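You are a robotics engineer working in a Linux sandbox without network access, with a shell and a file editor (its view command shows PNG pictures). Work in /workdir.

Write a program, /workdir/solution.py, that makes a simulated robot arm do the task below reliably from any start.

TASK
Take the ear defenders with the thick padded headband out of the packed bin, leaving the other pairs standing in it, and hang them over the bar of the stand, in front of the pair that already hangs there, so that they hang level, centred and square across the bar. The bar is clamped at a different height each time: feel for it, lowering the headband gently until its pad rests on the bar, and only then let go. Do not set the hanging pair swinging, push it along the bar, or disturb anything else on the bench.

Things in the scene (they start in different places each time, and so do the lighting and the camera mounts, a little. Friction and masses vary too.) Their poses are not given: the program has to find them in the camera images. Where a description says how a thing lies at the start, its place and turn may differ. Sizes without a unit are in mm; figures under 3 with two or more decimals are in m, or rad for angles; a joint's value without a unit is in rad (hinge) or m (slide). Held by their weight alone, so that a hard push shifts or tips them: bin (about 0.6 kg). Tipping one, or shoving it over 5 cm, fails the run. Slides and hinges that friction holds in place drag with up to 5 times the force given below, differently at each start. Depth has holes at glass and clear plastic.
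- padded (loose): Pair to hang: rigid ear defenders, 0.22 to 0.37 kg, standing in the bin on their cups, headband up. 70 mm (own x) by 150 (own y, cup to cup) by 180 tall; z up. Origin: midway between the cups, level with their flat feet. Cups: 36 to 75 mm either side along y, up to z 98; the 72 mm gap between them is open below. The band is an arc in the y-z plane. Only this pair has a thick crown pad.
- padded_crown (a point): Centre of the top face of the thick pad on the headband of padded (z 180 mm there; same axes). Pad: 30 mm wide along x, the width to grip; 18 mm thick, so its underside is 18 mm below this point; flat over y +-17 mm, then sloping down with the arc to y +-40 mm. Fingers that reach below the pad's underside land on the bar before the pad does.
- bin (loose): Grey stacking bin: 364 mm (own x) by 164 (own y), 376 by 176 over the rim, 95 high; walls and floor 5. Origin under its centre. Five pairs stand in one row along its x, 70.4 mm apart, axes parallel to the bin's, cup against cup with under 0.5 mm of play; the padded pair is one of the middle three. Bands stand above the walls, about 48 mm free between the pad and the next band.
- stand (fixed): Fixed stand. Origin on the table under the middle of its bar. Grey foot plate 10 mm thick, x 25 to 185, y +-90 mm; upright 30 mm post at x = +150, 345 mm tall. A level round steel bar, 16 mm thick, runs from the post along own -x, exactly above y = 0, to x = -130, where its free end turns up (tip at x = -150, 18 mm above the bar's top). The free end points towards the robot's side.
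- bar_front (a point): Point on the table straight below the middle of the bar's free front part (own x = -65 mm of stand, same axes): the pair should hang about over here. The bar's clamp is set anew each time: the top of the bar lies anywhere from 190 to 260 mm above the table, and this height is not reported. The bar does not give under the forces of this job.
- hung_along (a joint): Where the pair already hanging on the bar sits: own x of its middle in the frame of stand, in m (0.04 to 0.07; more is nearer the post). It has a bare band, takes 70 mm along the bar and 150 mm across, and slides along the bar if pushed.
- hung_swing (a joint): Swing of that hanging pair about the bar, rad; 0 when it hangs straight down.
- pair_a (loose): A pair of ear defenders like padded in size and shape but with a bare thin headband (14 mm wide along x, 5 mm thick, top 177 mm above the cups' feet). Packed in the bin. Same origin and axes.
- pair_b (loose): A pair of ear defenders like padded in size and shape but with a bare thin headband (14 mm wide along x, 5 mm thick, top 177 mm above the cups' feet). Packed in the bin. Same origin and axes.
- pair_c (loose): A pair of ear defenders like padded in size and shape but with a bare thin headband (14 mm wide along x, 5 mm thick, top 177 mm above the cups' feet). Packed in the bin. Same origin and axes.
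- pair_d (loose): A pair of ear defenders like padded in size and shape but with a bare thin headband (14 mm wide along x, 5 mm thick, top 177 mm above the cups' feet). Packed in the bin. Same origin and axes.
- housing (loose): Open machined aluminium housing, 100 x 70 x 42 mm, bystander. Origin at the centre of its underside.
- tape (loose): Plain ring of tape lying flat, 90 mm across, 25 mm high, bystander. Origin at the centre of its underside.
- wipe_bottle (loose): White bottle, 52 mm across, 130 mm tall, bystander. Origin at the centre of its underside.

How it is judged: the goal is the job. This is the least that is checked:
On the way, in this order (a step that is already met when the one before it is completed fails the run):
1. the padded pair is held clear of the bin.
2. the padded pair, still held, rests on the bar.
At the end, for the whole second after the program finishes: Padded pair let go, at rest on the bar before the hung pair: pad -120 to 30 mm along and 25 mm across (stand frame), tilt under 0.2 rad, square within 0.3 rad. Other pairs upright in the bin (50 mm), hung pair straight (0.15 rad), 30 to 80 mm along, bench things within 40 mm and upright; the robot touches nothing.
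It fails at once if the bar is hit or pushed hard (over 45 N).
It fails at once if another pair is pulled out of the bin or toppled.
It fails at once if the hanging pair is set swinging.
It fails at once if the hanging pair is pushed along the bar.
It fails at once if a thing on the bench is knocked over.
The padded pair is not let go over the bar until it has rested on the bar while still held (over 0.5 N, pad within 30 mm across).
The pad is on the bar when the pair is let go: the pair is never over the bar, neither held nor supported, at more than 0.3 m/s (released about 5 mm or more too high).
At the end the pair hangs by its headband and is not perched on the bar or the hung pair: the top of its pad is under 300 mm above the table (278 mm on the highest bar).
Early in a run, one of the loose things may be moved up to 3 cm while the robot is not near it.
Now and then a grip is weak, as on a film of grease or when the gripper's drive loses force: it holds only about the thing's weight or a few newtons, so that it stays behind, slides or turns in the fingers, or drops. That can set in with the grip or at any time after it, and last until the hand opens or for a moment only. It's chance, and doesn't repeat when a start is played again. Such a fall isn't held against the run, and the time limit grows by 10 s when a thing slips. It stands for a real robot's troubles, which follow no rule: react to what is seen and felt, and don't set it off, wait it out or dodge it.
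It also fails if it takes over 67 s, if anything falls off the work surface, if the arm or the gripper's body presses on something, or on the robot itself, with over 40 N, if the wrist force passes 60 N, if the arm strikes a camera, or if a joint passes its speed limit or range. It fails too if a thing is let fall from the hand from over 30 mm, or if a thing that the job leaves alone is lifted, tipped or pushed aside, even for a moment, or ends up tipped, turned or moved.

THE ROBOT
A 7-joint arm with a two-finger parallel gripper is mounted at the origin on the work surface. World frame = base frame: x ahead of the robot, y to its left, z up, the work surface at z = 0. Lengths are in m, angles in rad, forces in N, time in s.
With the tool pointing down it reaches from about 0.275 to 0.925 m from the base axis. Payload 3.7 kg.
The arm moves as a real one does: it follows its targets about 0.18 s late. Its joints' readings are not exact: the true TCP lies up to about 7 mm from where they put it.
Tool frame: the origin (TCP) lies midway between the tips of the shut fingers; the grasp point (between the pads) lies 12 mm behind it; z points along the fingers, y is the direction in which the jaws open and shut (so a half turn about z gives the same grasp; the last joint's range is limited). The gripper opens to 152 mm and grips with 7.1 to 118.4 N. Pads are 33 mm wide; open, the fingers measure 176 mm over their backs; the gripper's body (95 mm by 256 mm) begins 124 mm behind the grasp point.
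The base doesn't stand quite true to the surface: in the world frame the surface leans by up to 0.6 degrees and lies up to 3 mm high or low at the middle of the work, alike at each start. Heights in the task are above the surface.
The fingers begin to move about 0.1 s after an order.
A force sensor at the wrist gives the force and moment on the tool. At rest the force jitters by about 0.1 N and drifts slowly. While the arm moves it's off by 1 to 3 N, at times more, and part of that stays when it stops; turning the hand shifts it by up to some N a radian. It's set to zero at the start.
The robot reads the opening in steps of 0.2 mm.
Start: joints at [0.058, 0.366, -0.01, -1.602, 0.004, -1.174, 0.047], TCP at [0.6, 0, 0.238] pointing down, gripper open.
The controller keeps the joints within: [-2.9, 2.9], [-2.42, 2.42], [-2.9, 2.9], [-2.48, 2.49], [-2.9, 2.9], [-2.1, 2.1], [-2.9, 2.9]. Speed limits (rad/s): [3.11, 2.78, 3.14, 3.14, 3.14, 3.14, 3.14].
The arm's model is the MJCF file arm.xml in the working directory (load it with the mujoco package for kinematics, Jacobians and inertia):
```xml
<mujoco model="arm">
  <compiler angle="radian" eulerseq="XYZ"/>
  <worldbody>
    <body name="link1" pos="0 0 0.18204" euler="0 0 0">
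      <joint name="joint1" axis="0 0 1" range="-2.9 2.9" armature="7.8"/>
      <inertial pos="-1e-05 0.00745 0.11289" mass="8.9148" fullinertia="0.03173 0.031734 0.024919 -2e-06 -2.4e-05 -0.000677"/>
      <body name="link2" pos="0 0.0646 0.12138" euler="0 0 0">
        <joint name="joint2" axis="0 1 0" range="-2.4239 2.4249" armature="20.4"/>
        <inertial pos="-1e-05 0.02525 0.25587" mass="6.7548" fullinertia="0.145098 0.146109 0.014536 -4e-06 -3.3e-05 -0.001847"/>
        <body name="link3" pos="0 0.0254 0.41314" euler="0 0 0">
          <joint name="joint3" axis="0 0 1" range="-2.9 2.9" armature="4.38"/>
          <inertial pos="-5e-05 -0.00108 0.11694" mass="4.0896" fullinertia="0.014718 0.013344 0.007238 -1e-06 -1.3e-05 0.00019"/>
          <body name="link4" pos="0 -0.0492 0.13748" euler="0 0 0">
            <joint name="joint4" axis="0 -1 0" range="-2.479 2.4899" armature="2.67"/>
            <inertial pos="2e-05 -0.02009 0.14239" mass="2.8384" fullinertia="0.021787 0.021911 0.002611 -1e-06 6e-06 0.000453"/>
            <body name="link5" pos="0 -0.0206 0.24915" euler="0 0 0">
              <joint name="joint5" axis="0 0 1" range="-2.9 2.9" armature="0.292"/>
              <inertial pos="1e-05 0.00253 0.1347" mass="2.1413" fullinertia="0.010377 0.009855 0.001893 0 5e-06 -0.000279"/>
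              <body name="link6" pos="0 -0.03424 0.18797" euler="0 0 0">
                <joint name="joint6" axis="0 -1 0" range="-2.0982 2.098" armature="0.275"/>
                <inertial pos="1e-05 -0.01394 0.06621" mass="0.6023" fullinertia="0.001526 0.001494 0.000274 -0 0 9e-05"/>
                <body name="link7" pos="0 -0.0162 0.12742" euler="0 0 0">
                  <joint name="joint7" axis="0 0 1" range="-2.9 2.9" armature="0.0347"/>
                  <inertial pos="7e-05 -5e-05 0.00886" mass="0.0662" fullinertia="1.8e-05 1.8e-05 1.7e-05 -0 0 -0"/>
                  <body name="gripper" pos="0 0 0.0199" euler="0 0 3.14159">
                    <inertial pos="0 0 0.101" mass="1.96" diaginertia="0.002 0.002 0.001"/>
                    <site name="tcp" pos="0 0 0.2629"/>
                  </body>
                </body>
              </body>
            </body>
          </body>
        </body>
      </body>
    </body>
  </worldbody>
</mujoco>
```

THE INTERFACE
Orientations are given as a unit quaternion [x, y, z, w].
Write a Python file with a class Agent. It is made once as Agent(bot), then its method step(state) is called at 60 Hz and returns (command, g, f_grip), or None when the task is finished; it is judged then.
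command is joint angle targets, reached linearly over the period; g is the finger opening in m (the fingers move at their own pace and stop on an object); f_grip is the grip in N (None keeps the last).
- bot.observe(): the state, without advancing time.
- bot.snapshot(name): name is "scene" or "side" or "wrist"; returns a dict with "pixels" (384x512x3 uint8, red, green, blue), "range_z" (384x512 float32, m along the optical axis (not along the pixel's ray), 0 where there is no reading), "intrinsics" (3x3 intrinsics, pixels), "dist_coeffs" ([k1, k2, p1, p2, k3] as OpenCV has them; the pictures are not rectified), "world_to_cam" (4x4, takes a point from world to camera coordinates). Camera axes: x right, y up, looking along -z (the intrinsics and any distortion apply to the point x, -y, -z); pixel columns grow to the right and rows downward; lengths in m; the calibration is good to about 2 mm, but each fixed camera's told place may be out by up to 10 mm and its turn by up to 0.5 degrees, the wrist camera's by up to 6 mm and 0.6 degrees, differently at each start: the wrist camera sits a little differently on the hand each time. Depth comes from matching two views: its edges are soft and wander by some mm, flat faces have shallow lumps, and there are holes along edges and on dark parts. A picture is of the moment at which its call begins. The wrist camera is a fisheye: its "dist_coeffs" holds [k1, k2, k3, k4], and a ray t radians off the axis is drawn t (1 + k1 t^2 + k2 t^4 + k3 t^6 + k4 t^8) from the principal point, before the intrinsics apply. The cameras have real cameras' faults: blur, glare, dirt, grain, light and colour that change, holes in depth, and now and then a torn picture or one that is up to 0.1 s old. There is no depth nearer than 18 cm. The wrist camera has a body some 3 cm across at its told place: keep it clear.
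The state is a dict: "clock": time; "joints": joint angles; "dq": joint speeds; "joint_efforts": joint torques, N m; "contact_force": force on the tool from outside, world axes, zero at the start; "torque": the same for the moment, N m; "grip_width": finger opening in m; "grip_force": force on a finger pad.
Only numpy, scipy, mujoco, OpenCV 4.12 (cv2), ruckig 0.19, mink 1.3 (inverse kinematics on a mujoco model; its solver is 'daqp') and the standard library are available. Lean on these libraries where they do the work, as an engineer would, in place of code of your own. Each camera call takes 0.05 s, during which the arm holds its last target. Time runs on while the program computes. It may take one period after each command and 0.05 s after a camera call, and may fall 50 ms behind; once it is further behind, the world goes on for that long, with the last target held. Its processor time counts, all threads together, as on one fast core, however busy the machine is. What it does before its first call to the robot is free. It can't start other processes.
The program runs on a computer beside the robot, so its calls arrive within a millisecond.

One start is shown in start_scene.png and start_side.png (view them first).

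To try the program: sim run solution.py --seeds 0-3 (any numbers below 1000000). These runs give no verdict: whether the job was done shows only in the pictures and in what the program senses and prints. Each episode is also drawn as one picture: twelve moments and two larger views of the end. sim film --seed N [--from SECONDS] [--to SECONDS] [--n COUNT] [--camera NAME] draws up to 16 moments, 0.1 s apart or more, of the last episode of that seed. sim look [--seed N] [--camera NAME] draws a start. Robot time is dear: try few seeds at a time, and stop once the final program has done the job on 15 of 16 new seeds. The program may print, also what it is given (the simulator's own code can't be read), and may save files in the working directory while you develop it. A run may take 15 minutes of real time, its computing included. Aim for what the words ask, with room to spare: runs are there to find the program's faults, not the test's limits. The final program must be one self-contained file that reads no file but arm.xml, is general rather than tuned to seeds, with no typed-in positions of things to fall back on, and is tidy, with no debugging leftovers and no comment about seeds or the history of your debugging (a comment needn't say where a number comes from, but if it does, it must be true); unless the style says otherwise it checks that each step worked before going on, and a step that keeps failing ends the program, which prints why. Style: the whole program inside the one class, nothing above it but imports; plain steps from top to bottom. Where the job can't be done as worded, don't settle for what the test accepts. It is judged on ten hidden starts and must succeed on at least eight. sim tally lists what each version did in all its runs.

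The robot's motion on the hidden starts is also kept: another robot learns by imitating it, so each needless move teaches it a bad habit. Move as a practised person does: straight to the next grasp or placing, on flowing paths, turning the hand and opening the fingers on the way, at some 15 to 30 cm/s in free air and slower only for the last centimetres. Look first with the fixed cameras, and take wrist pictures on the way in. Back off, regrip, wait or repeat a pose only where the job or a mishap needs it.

View /workdir/start_scene.png

View /workdir/start_side.png

```bash
cd /workdir; ls -la; sim --help; nproc; python -c "import matplotlib; print(matplotlib.__version__)"; python -V
```

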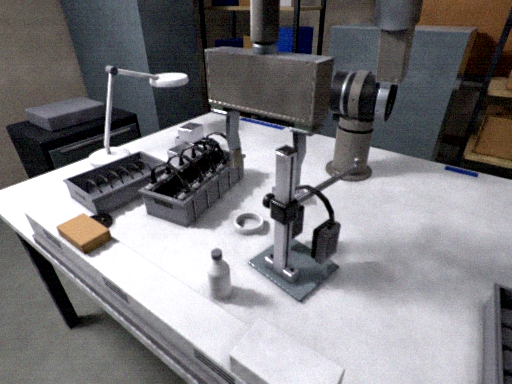

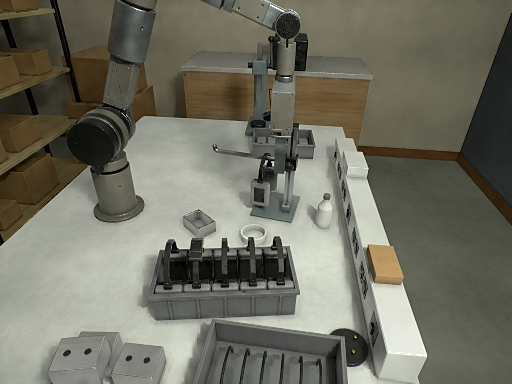

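```text
total 640
drwxr-xr-x  3 agent agent   4096 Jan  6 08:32 .
drwxr-xr-x 23 root  root    4096 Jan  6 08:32 ..
-rw-r--r--  1 agent agent   2421 Jan  1  1970 arm.xml
drwxr-xr-x  2 agent agent   4096 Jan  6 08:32 pics
-rw-r--r--  1 agent agent 365435 Jan  1  1970 start_scene.png
-rw-r--r--  1 agent agent 269901 Jan  1  1970 start_side.png
usage: sim [-h] {run,look,film,tally} ...

positional arguments:
  {run,look,film,tally}

options:
  -h, --help            show this help message and exit
4
Python 3.13.15
Traceback (most recent call last):
  File "<string>", line 1, in <module>
    import matplotlib; print(matplotlib.__version__)
    ^^^^^^^^^^^^^^^^^
ModuleNotFoundError: No module named 'matplotlib'
```

```bash
cd /workdir; sim run --help; sim look --help; sim film --help; ls pics; mkdir -p d
cat > cap.py <<'E'
import numpy as np, pickle, os, time
class Agent:
    def __init__(s,bot):
        s.bot=bot
        o={'state':bot.observe()}
        for n in ['scene','side','wrist']:
            o[n]=[bot.snapshot(n) for i in range(3)]
        k=0
        while os.path.exists(f'd/cap{k}.pkl'): k+=1
        pickle.dump(o,open(f'd/cap{k}.pkl','wb'))
        print(k,o['state'])
        for n in ['scene','side','wrist']:
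            print({a:b for a,b in o[n][0].items() if a not in('pixels','range_z')})
    def step(s,st): return None
E
sim run cap.py --seeds 0; ls d pics
```

```text
usage: sim run [-h] [--seeds SEEDS] [--film] program

positional arguments:
  program

options:
  -h, --help     show this help message and exit
  --seeds SEEDS
  --film
usage: sim look [-h] [--seed SEED] [--camera CAMERA]

options:
  -h, --help       show this help message and exit
  --seed SEED
  --camera CAMERA
usage: sim film [-h] [--seed SEED] [--from START] [--to STOP] [--n N]
                [--camera CAMERA]

options:
  -h, --help       show this help message and exit
  --seed SEED
  --from START
  --to STOP
  --n N
  --camera CAMERA
seed 0: ran (1.75 s)
  peaks (forces smoothed over 0.04 s; joint_speed as a share of its limit): {'wrist_N': 0.01, 'joint_speed': 0.0}
  printed:
    0 {'clock': 0.0, 'joints': array([ 0.05779974,  0.36685172, -0.00999364, -1.60257792,  0.00403319,
           -1.17371696,  0.04681024]), 'dq': array([-0.00122784, -0.00054013, -0.00098418, -0.0001687 ,  0.00030118,
            0.00245323,  0.00028545]), 'joint_efforts': array([-1.80273804e-01, -4.94646038e+01, -2.45209237e+00,  2.14265475e+01,
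           -1.17046721e+00,  1.37749299e-02,  3.67650575e-03]), 'contact_force': array([0., 0., 0.]), 'torque': array([-0.00136607, -0.00088362, -0.00205479]), 'grip_force': 0.0, 'grip_width': 0.15249000000000001}
    {'intrinsics': array([[312.56 ,   0.   , 259.212],
           [  0.   , 312.12 , 193.892],
           [  0.   ,   0.   ,   1.   ]]), 'dist_coeffs': array([-0.05513,  0.06234, -0.00062,  0.00087, -0.02063]), 'world_to_cam': array([[-0.57852216,  0.81553365,  0.01473008,  0.33140576],
           [-0.42590951, -0.31743409,  0.84725243,  0.0859468 ],
           [ 0.6956387 ,  0.48388063,  0.53098619, -1.27646857],
           [ 0.        ,  0.        ,  0.        ,  1.        ]])}
    {'intrinsics': array([[345.69066667,   0.        , 259.22266667],
           [  0.        , 345.25333333, 191.72933333],
           [  0.        ,   0.        ,   1.        ]]), 'dist_coeffs': array([-0.0562 ,  0.06441,  0.0006 ,  0.00081, -0.02084]), 'world_to_cam': array([[ 0.99729717,  0.07332002,  0.00474716, -0.54669668],
           [-0.04093884,  0.500873  ,  0.86455205, -0.09683748],
           [ 0.06101124, -0.86240965,  0.50252086, -1.28957636],
           [ 0.        ,  0.        ,  0.        ,  1.        ]])}
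    {'intrinsics': array([[173.67466667,   0.        , 256.14533333],
           [  0.        , 154.57066667, 194.23066667],
           [  0.        ,   0.        ,   1.        ]]), 'dist_coeffs': array([-0.01477, -0.03108,  0.00975, -0.00104]), 'world_to_cam': array([[ 4.48077219e-04, -9.99999881e-01,  1.90981637e-04,
            -1.73211130e-02],
           [ 9.75930217e-01,  3.95642358e-04, -2.18082680e-01,
            -5.56728642e-01],
           [ 2.18082579e-01,  2.84102631e-04,  9.75930278e-01,
            -6.17483789e-01],
           [ 0.00000000e+00,  0.00000000e+00,  0.00000000e+00,
             1.00000000e+00]])}
1 run
d:
cap0.pkl

pics:
```

```bash
cd /workdir; sim run cap.py --seeds 1-7 | grep -E "^seed"; ls d pics
cat > v.py <<'E'
import pickle,cv2,numpy as np
def dep(d,lo,hi):
    c=cv2.applyColorMap(np.clip((d-lo)/(hi-lo)*255,0,255).astype(np.uint8),cv2.COLORMAP_TURBO); c[d==0]=0; return c
for g in range(2):
  rows=[]
  for k in range(g*4,g*4+4):
    o=pickle.load(open(f'd/cap{k}.pkl','rb'))
    rows.append(np.hstack([o[n][0]['pixels'][...,::-1] for n in ['scene','side','wrist']]))
  cv2.imwrite(f'all{g}.png',np.vstack(rows))
o=pickle.load(open(f'd/cap0.pkl','rb'))
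cv2.imwrite('dep.png',np.vstack([np.hstack([cv2.resize(x,None,fx=1.5,fy=1.5,interpolation=0) for x in (o[n][0]['pixels'][...,::-1],dep(o[n][0]['range_z'],*r))]) for n,r in [('scene',(.5,1.5)),('side',(.7,1.6)),('wrist',(.15,.6))]]))
E
python v.py
```

View /workdir/all0.png

View /workdir/all1.png

View /workdir/dep.png

```text
seed 1: ran (1.75 s)
seed 2: ran (1.75 s)
seed 3: ran (1.75 s)
seed 4: ran (1.75 s)
seed 5: ran (1.75 s)
seed 6: ran (1.75 s)
seed 7: ran (1.75 s)
d:
cap0.pkl
cap1.pkl
cap2.pkl
cap3.pkl
cap4.pkl
cap5.pkl
cap6.pkl
cap7.pkl

pics:
```

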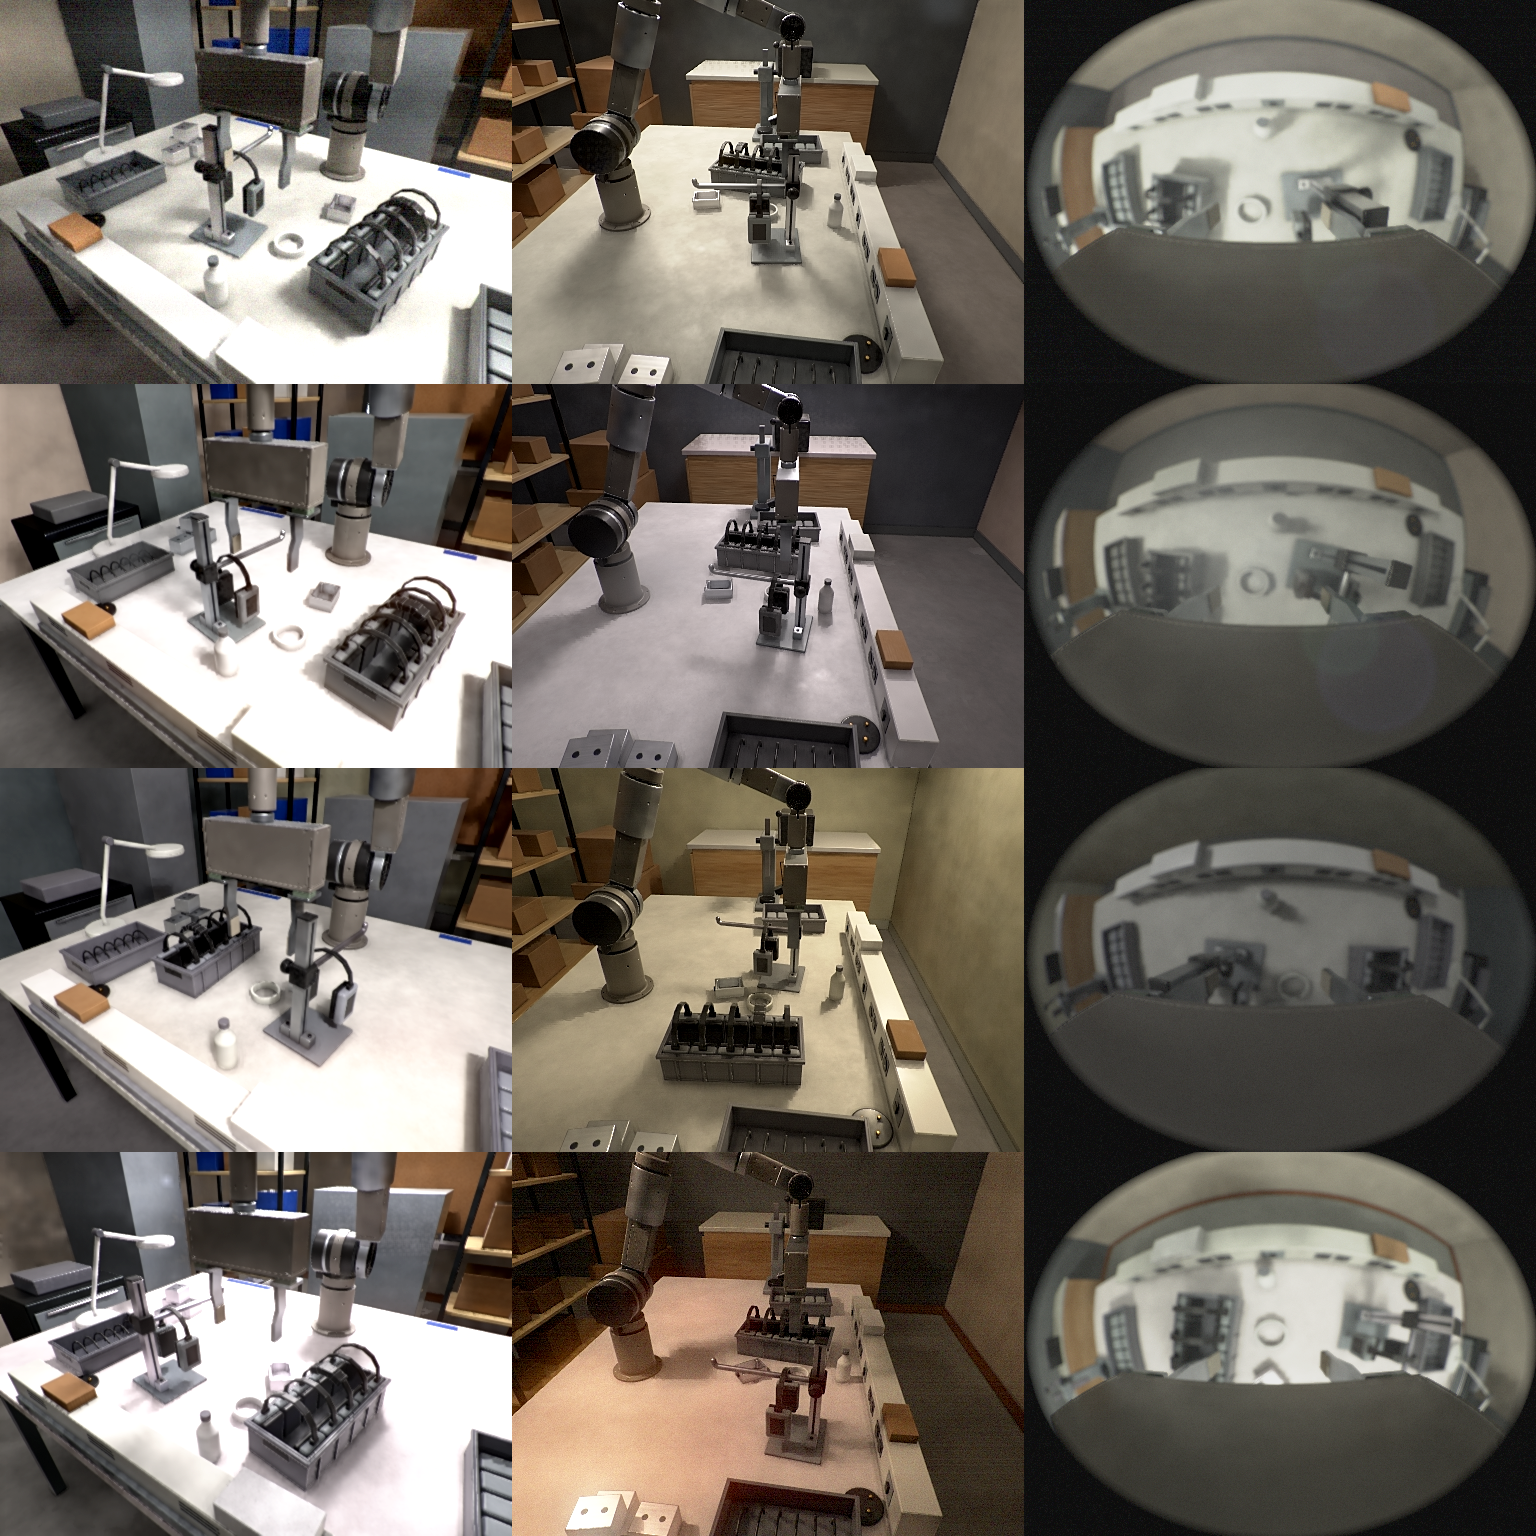

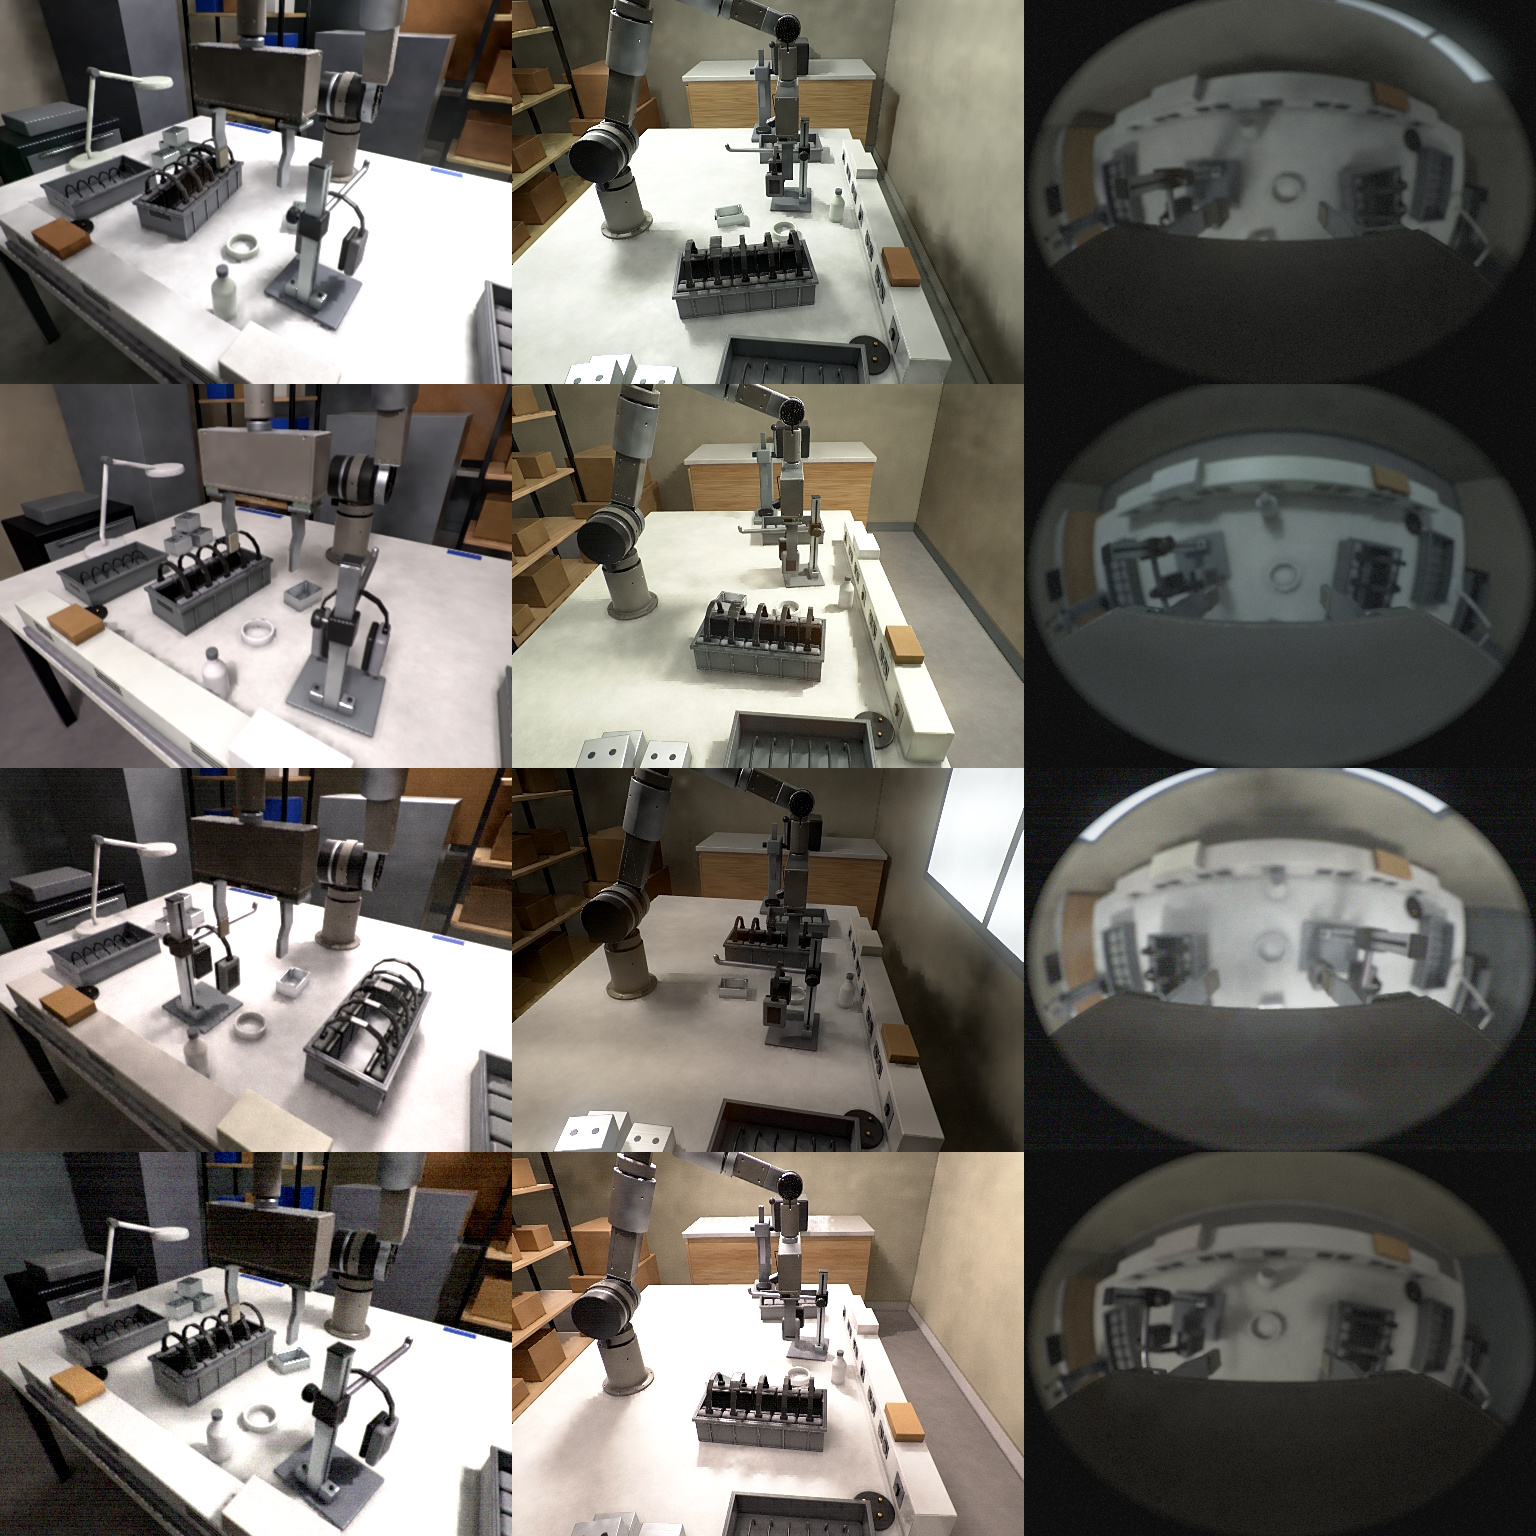

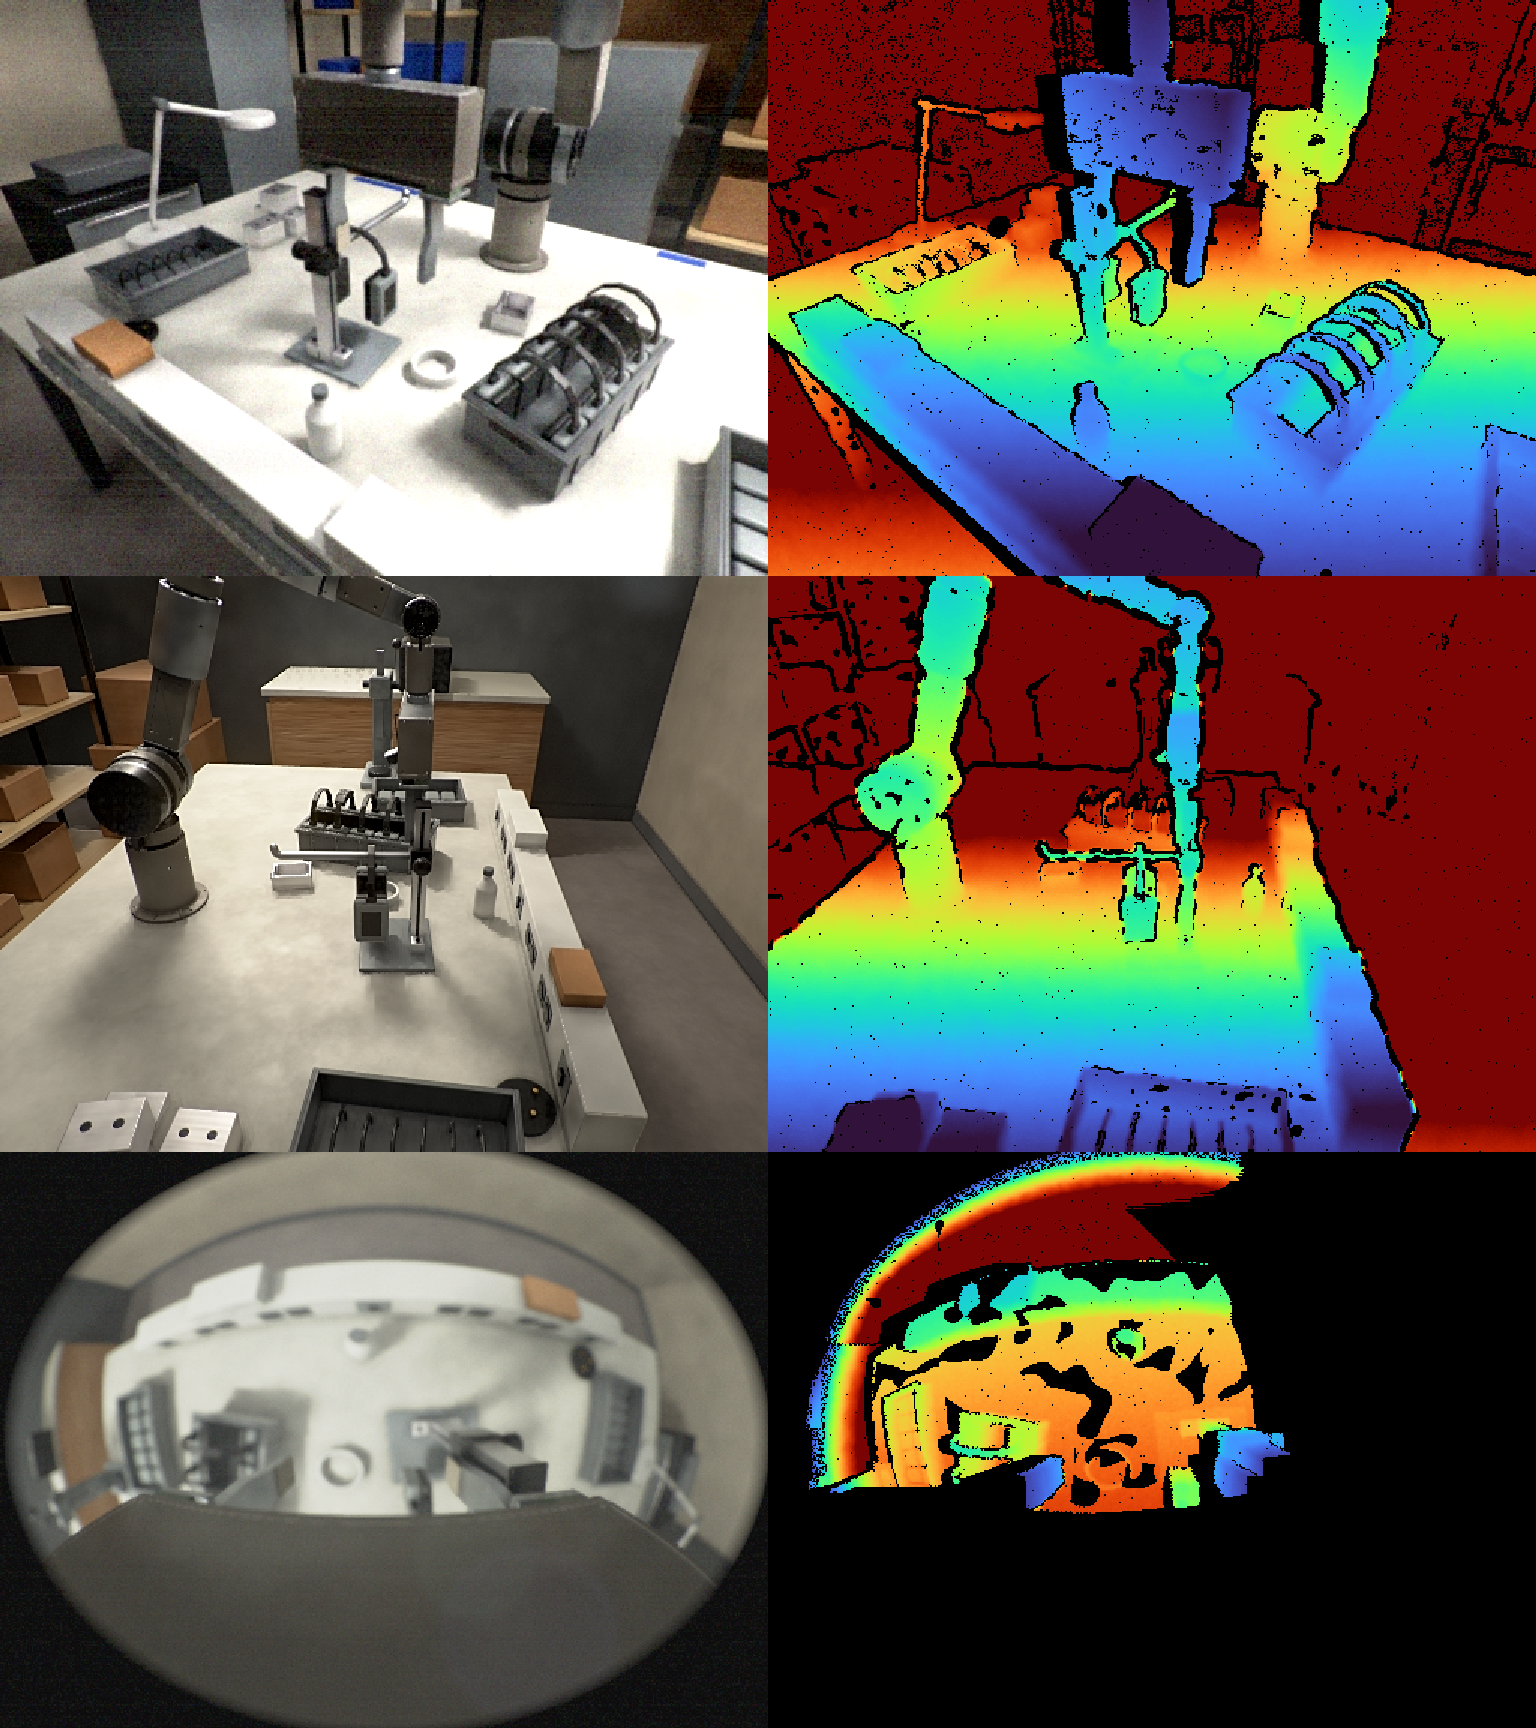

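```bash
cd /workdir; cat > lib.py <<'E'
import pickle,cv2,numpy as np
def rays(s,fish):
    v,u=np.mgrid[:384,:512]; p=np.stack([u,v],-1).reshape(-1,1,2).astype(np.float64)
    K=s['intrinsics'];D=s['dist_coeffs']
    n=(cv2.fisheye.undistortPoints(p,K,D) if fish else cv2.undistortPoints(p,K,D)).reshape(-1,2)
    return np.c_[n[:,0],-n[:,1],-np.ones(len(n))]
def cloud(s,fish=False):
    r=rays(s,fish); z=s['range_z'].ravel(); ok=(z>0)&(np.abs(r).max(1)<3)
    T=np.linalg.inv(s['world_to_cam'])
    return (r*z[:,None])[ok]@T[:3,:3].T+T[:3,3], s['pixels'].reshape(-1,3)[ok]
def top(P,x0=.1,x1=.95,y0=-.55,y1=.55,res=.002,z0=-.02,z1=.36,ax=(0,1,2)):
    P=P[:,ax]
    m=(P[:,0]>x0)&(P[:,0]<x1)&(P[:,1]>y0)&(P[:,1]<y1)&(P[:,2]<z1)&(P[:,2]>z0);P=P[m];P=P[np.argsort(P[:,2])]
    im=np.zeros((int((y1-y0)/res)+1,int((x1-x0)/res)+1,3),np.uint8)
    if len(P)==0: return im
    c=cv2.applyColorMap(((P[:,2]-z0)/(z1-z0)*255).astype(np.uint8)[:,None],cv2.COLORMAP_TURBO)[:,0]
    im[((y1-P[:,1])/res).astype(int),((P[:,0]-x0)/res).astype(int)]=c
    return im
E
cat > v.py <<'E'
from lib import *
rows=[]
for k in [0,2,5]:
    o=pickle.load(open(f'd/cap{k}.pkl','rb'))
    rows.append(np.hstack([top(np.vstack([cloud(s,n=='wrist')[0] for s in o[n]])) for n in ['scene','side','wrist']]))
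    print(np.linalg.inv(o['wrist'][0]['world_to_cam']).round(4), [np.linalg.inv(o[n][0]['world_to_cam'])[:3,3] for n in ('scene','side')])
cv2.imwrite('t.png',np.vstack(rows))
E
python v.py
```

View /workdir/t.png

```text
[[ 4.000e-04  9.759e-01  2.181e-01  6.780e-01]
 [-1.000e+00  4.000e-04  3.000e-04 -1.690e-02]
 [ 2.000e-04 -2.181e-01  9.759e-01  4.812e-01]
 [ 0.000e+00  0.000e+00  0.000e+00  1.000e+00]] [array([1.11629207, 0.37466832, 0.60008691]), array([ 0.61993329, -1.02355602,  0.73435533])]
[[ 4.000e-04  9.759e-01  2.181e-01  6.780e-01]
 [-1.000e+00  4.000e-04  3.000e-04 -1.690e-02]
 [ 2.000e-04 -2.181e-01  9.759e-01  4.812e-01]
 [ 0.000e+00  0.000e+00  0.000e+00  1.000e+00]] [array([1.13482178, 0.36956341, 0.58341383]), array([ 0.59939394, -0.99587553,  0.73705248])]
[[ 4.000e-04  9.759e-01  2.181e-01  6.780e-01]
 [-1.000e+00  4.000e-04  3.000e-04 -1.690e-02]
 [ 2.000e-04 -2.181e-01  9.759e-01  4.812e-01]
 [ 0.000e+00  0.000e+00  0.000e+00  1.000e+00]] [array([1.10941524, 0.36092103, 0.55850048]), array([ 0.6005438 , -1.02565956,  0.75725088])]
```

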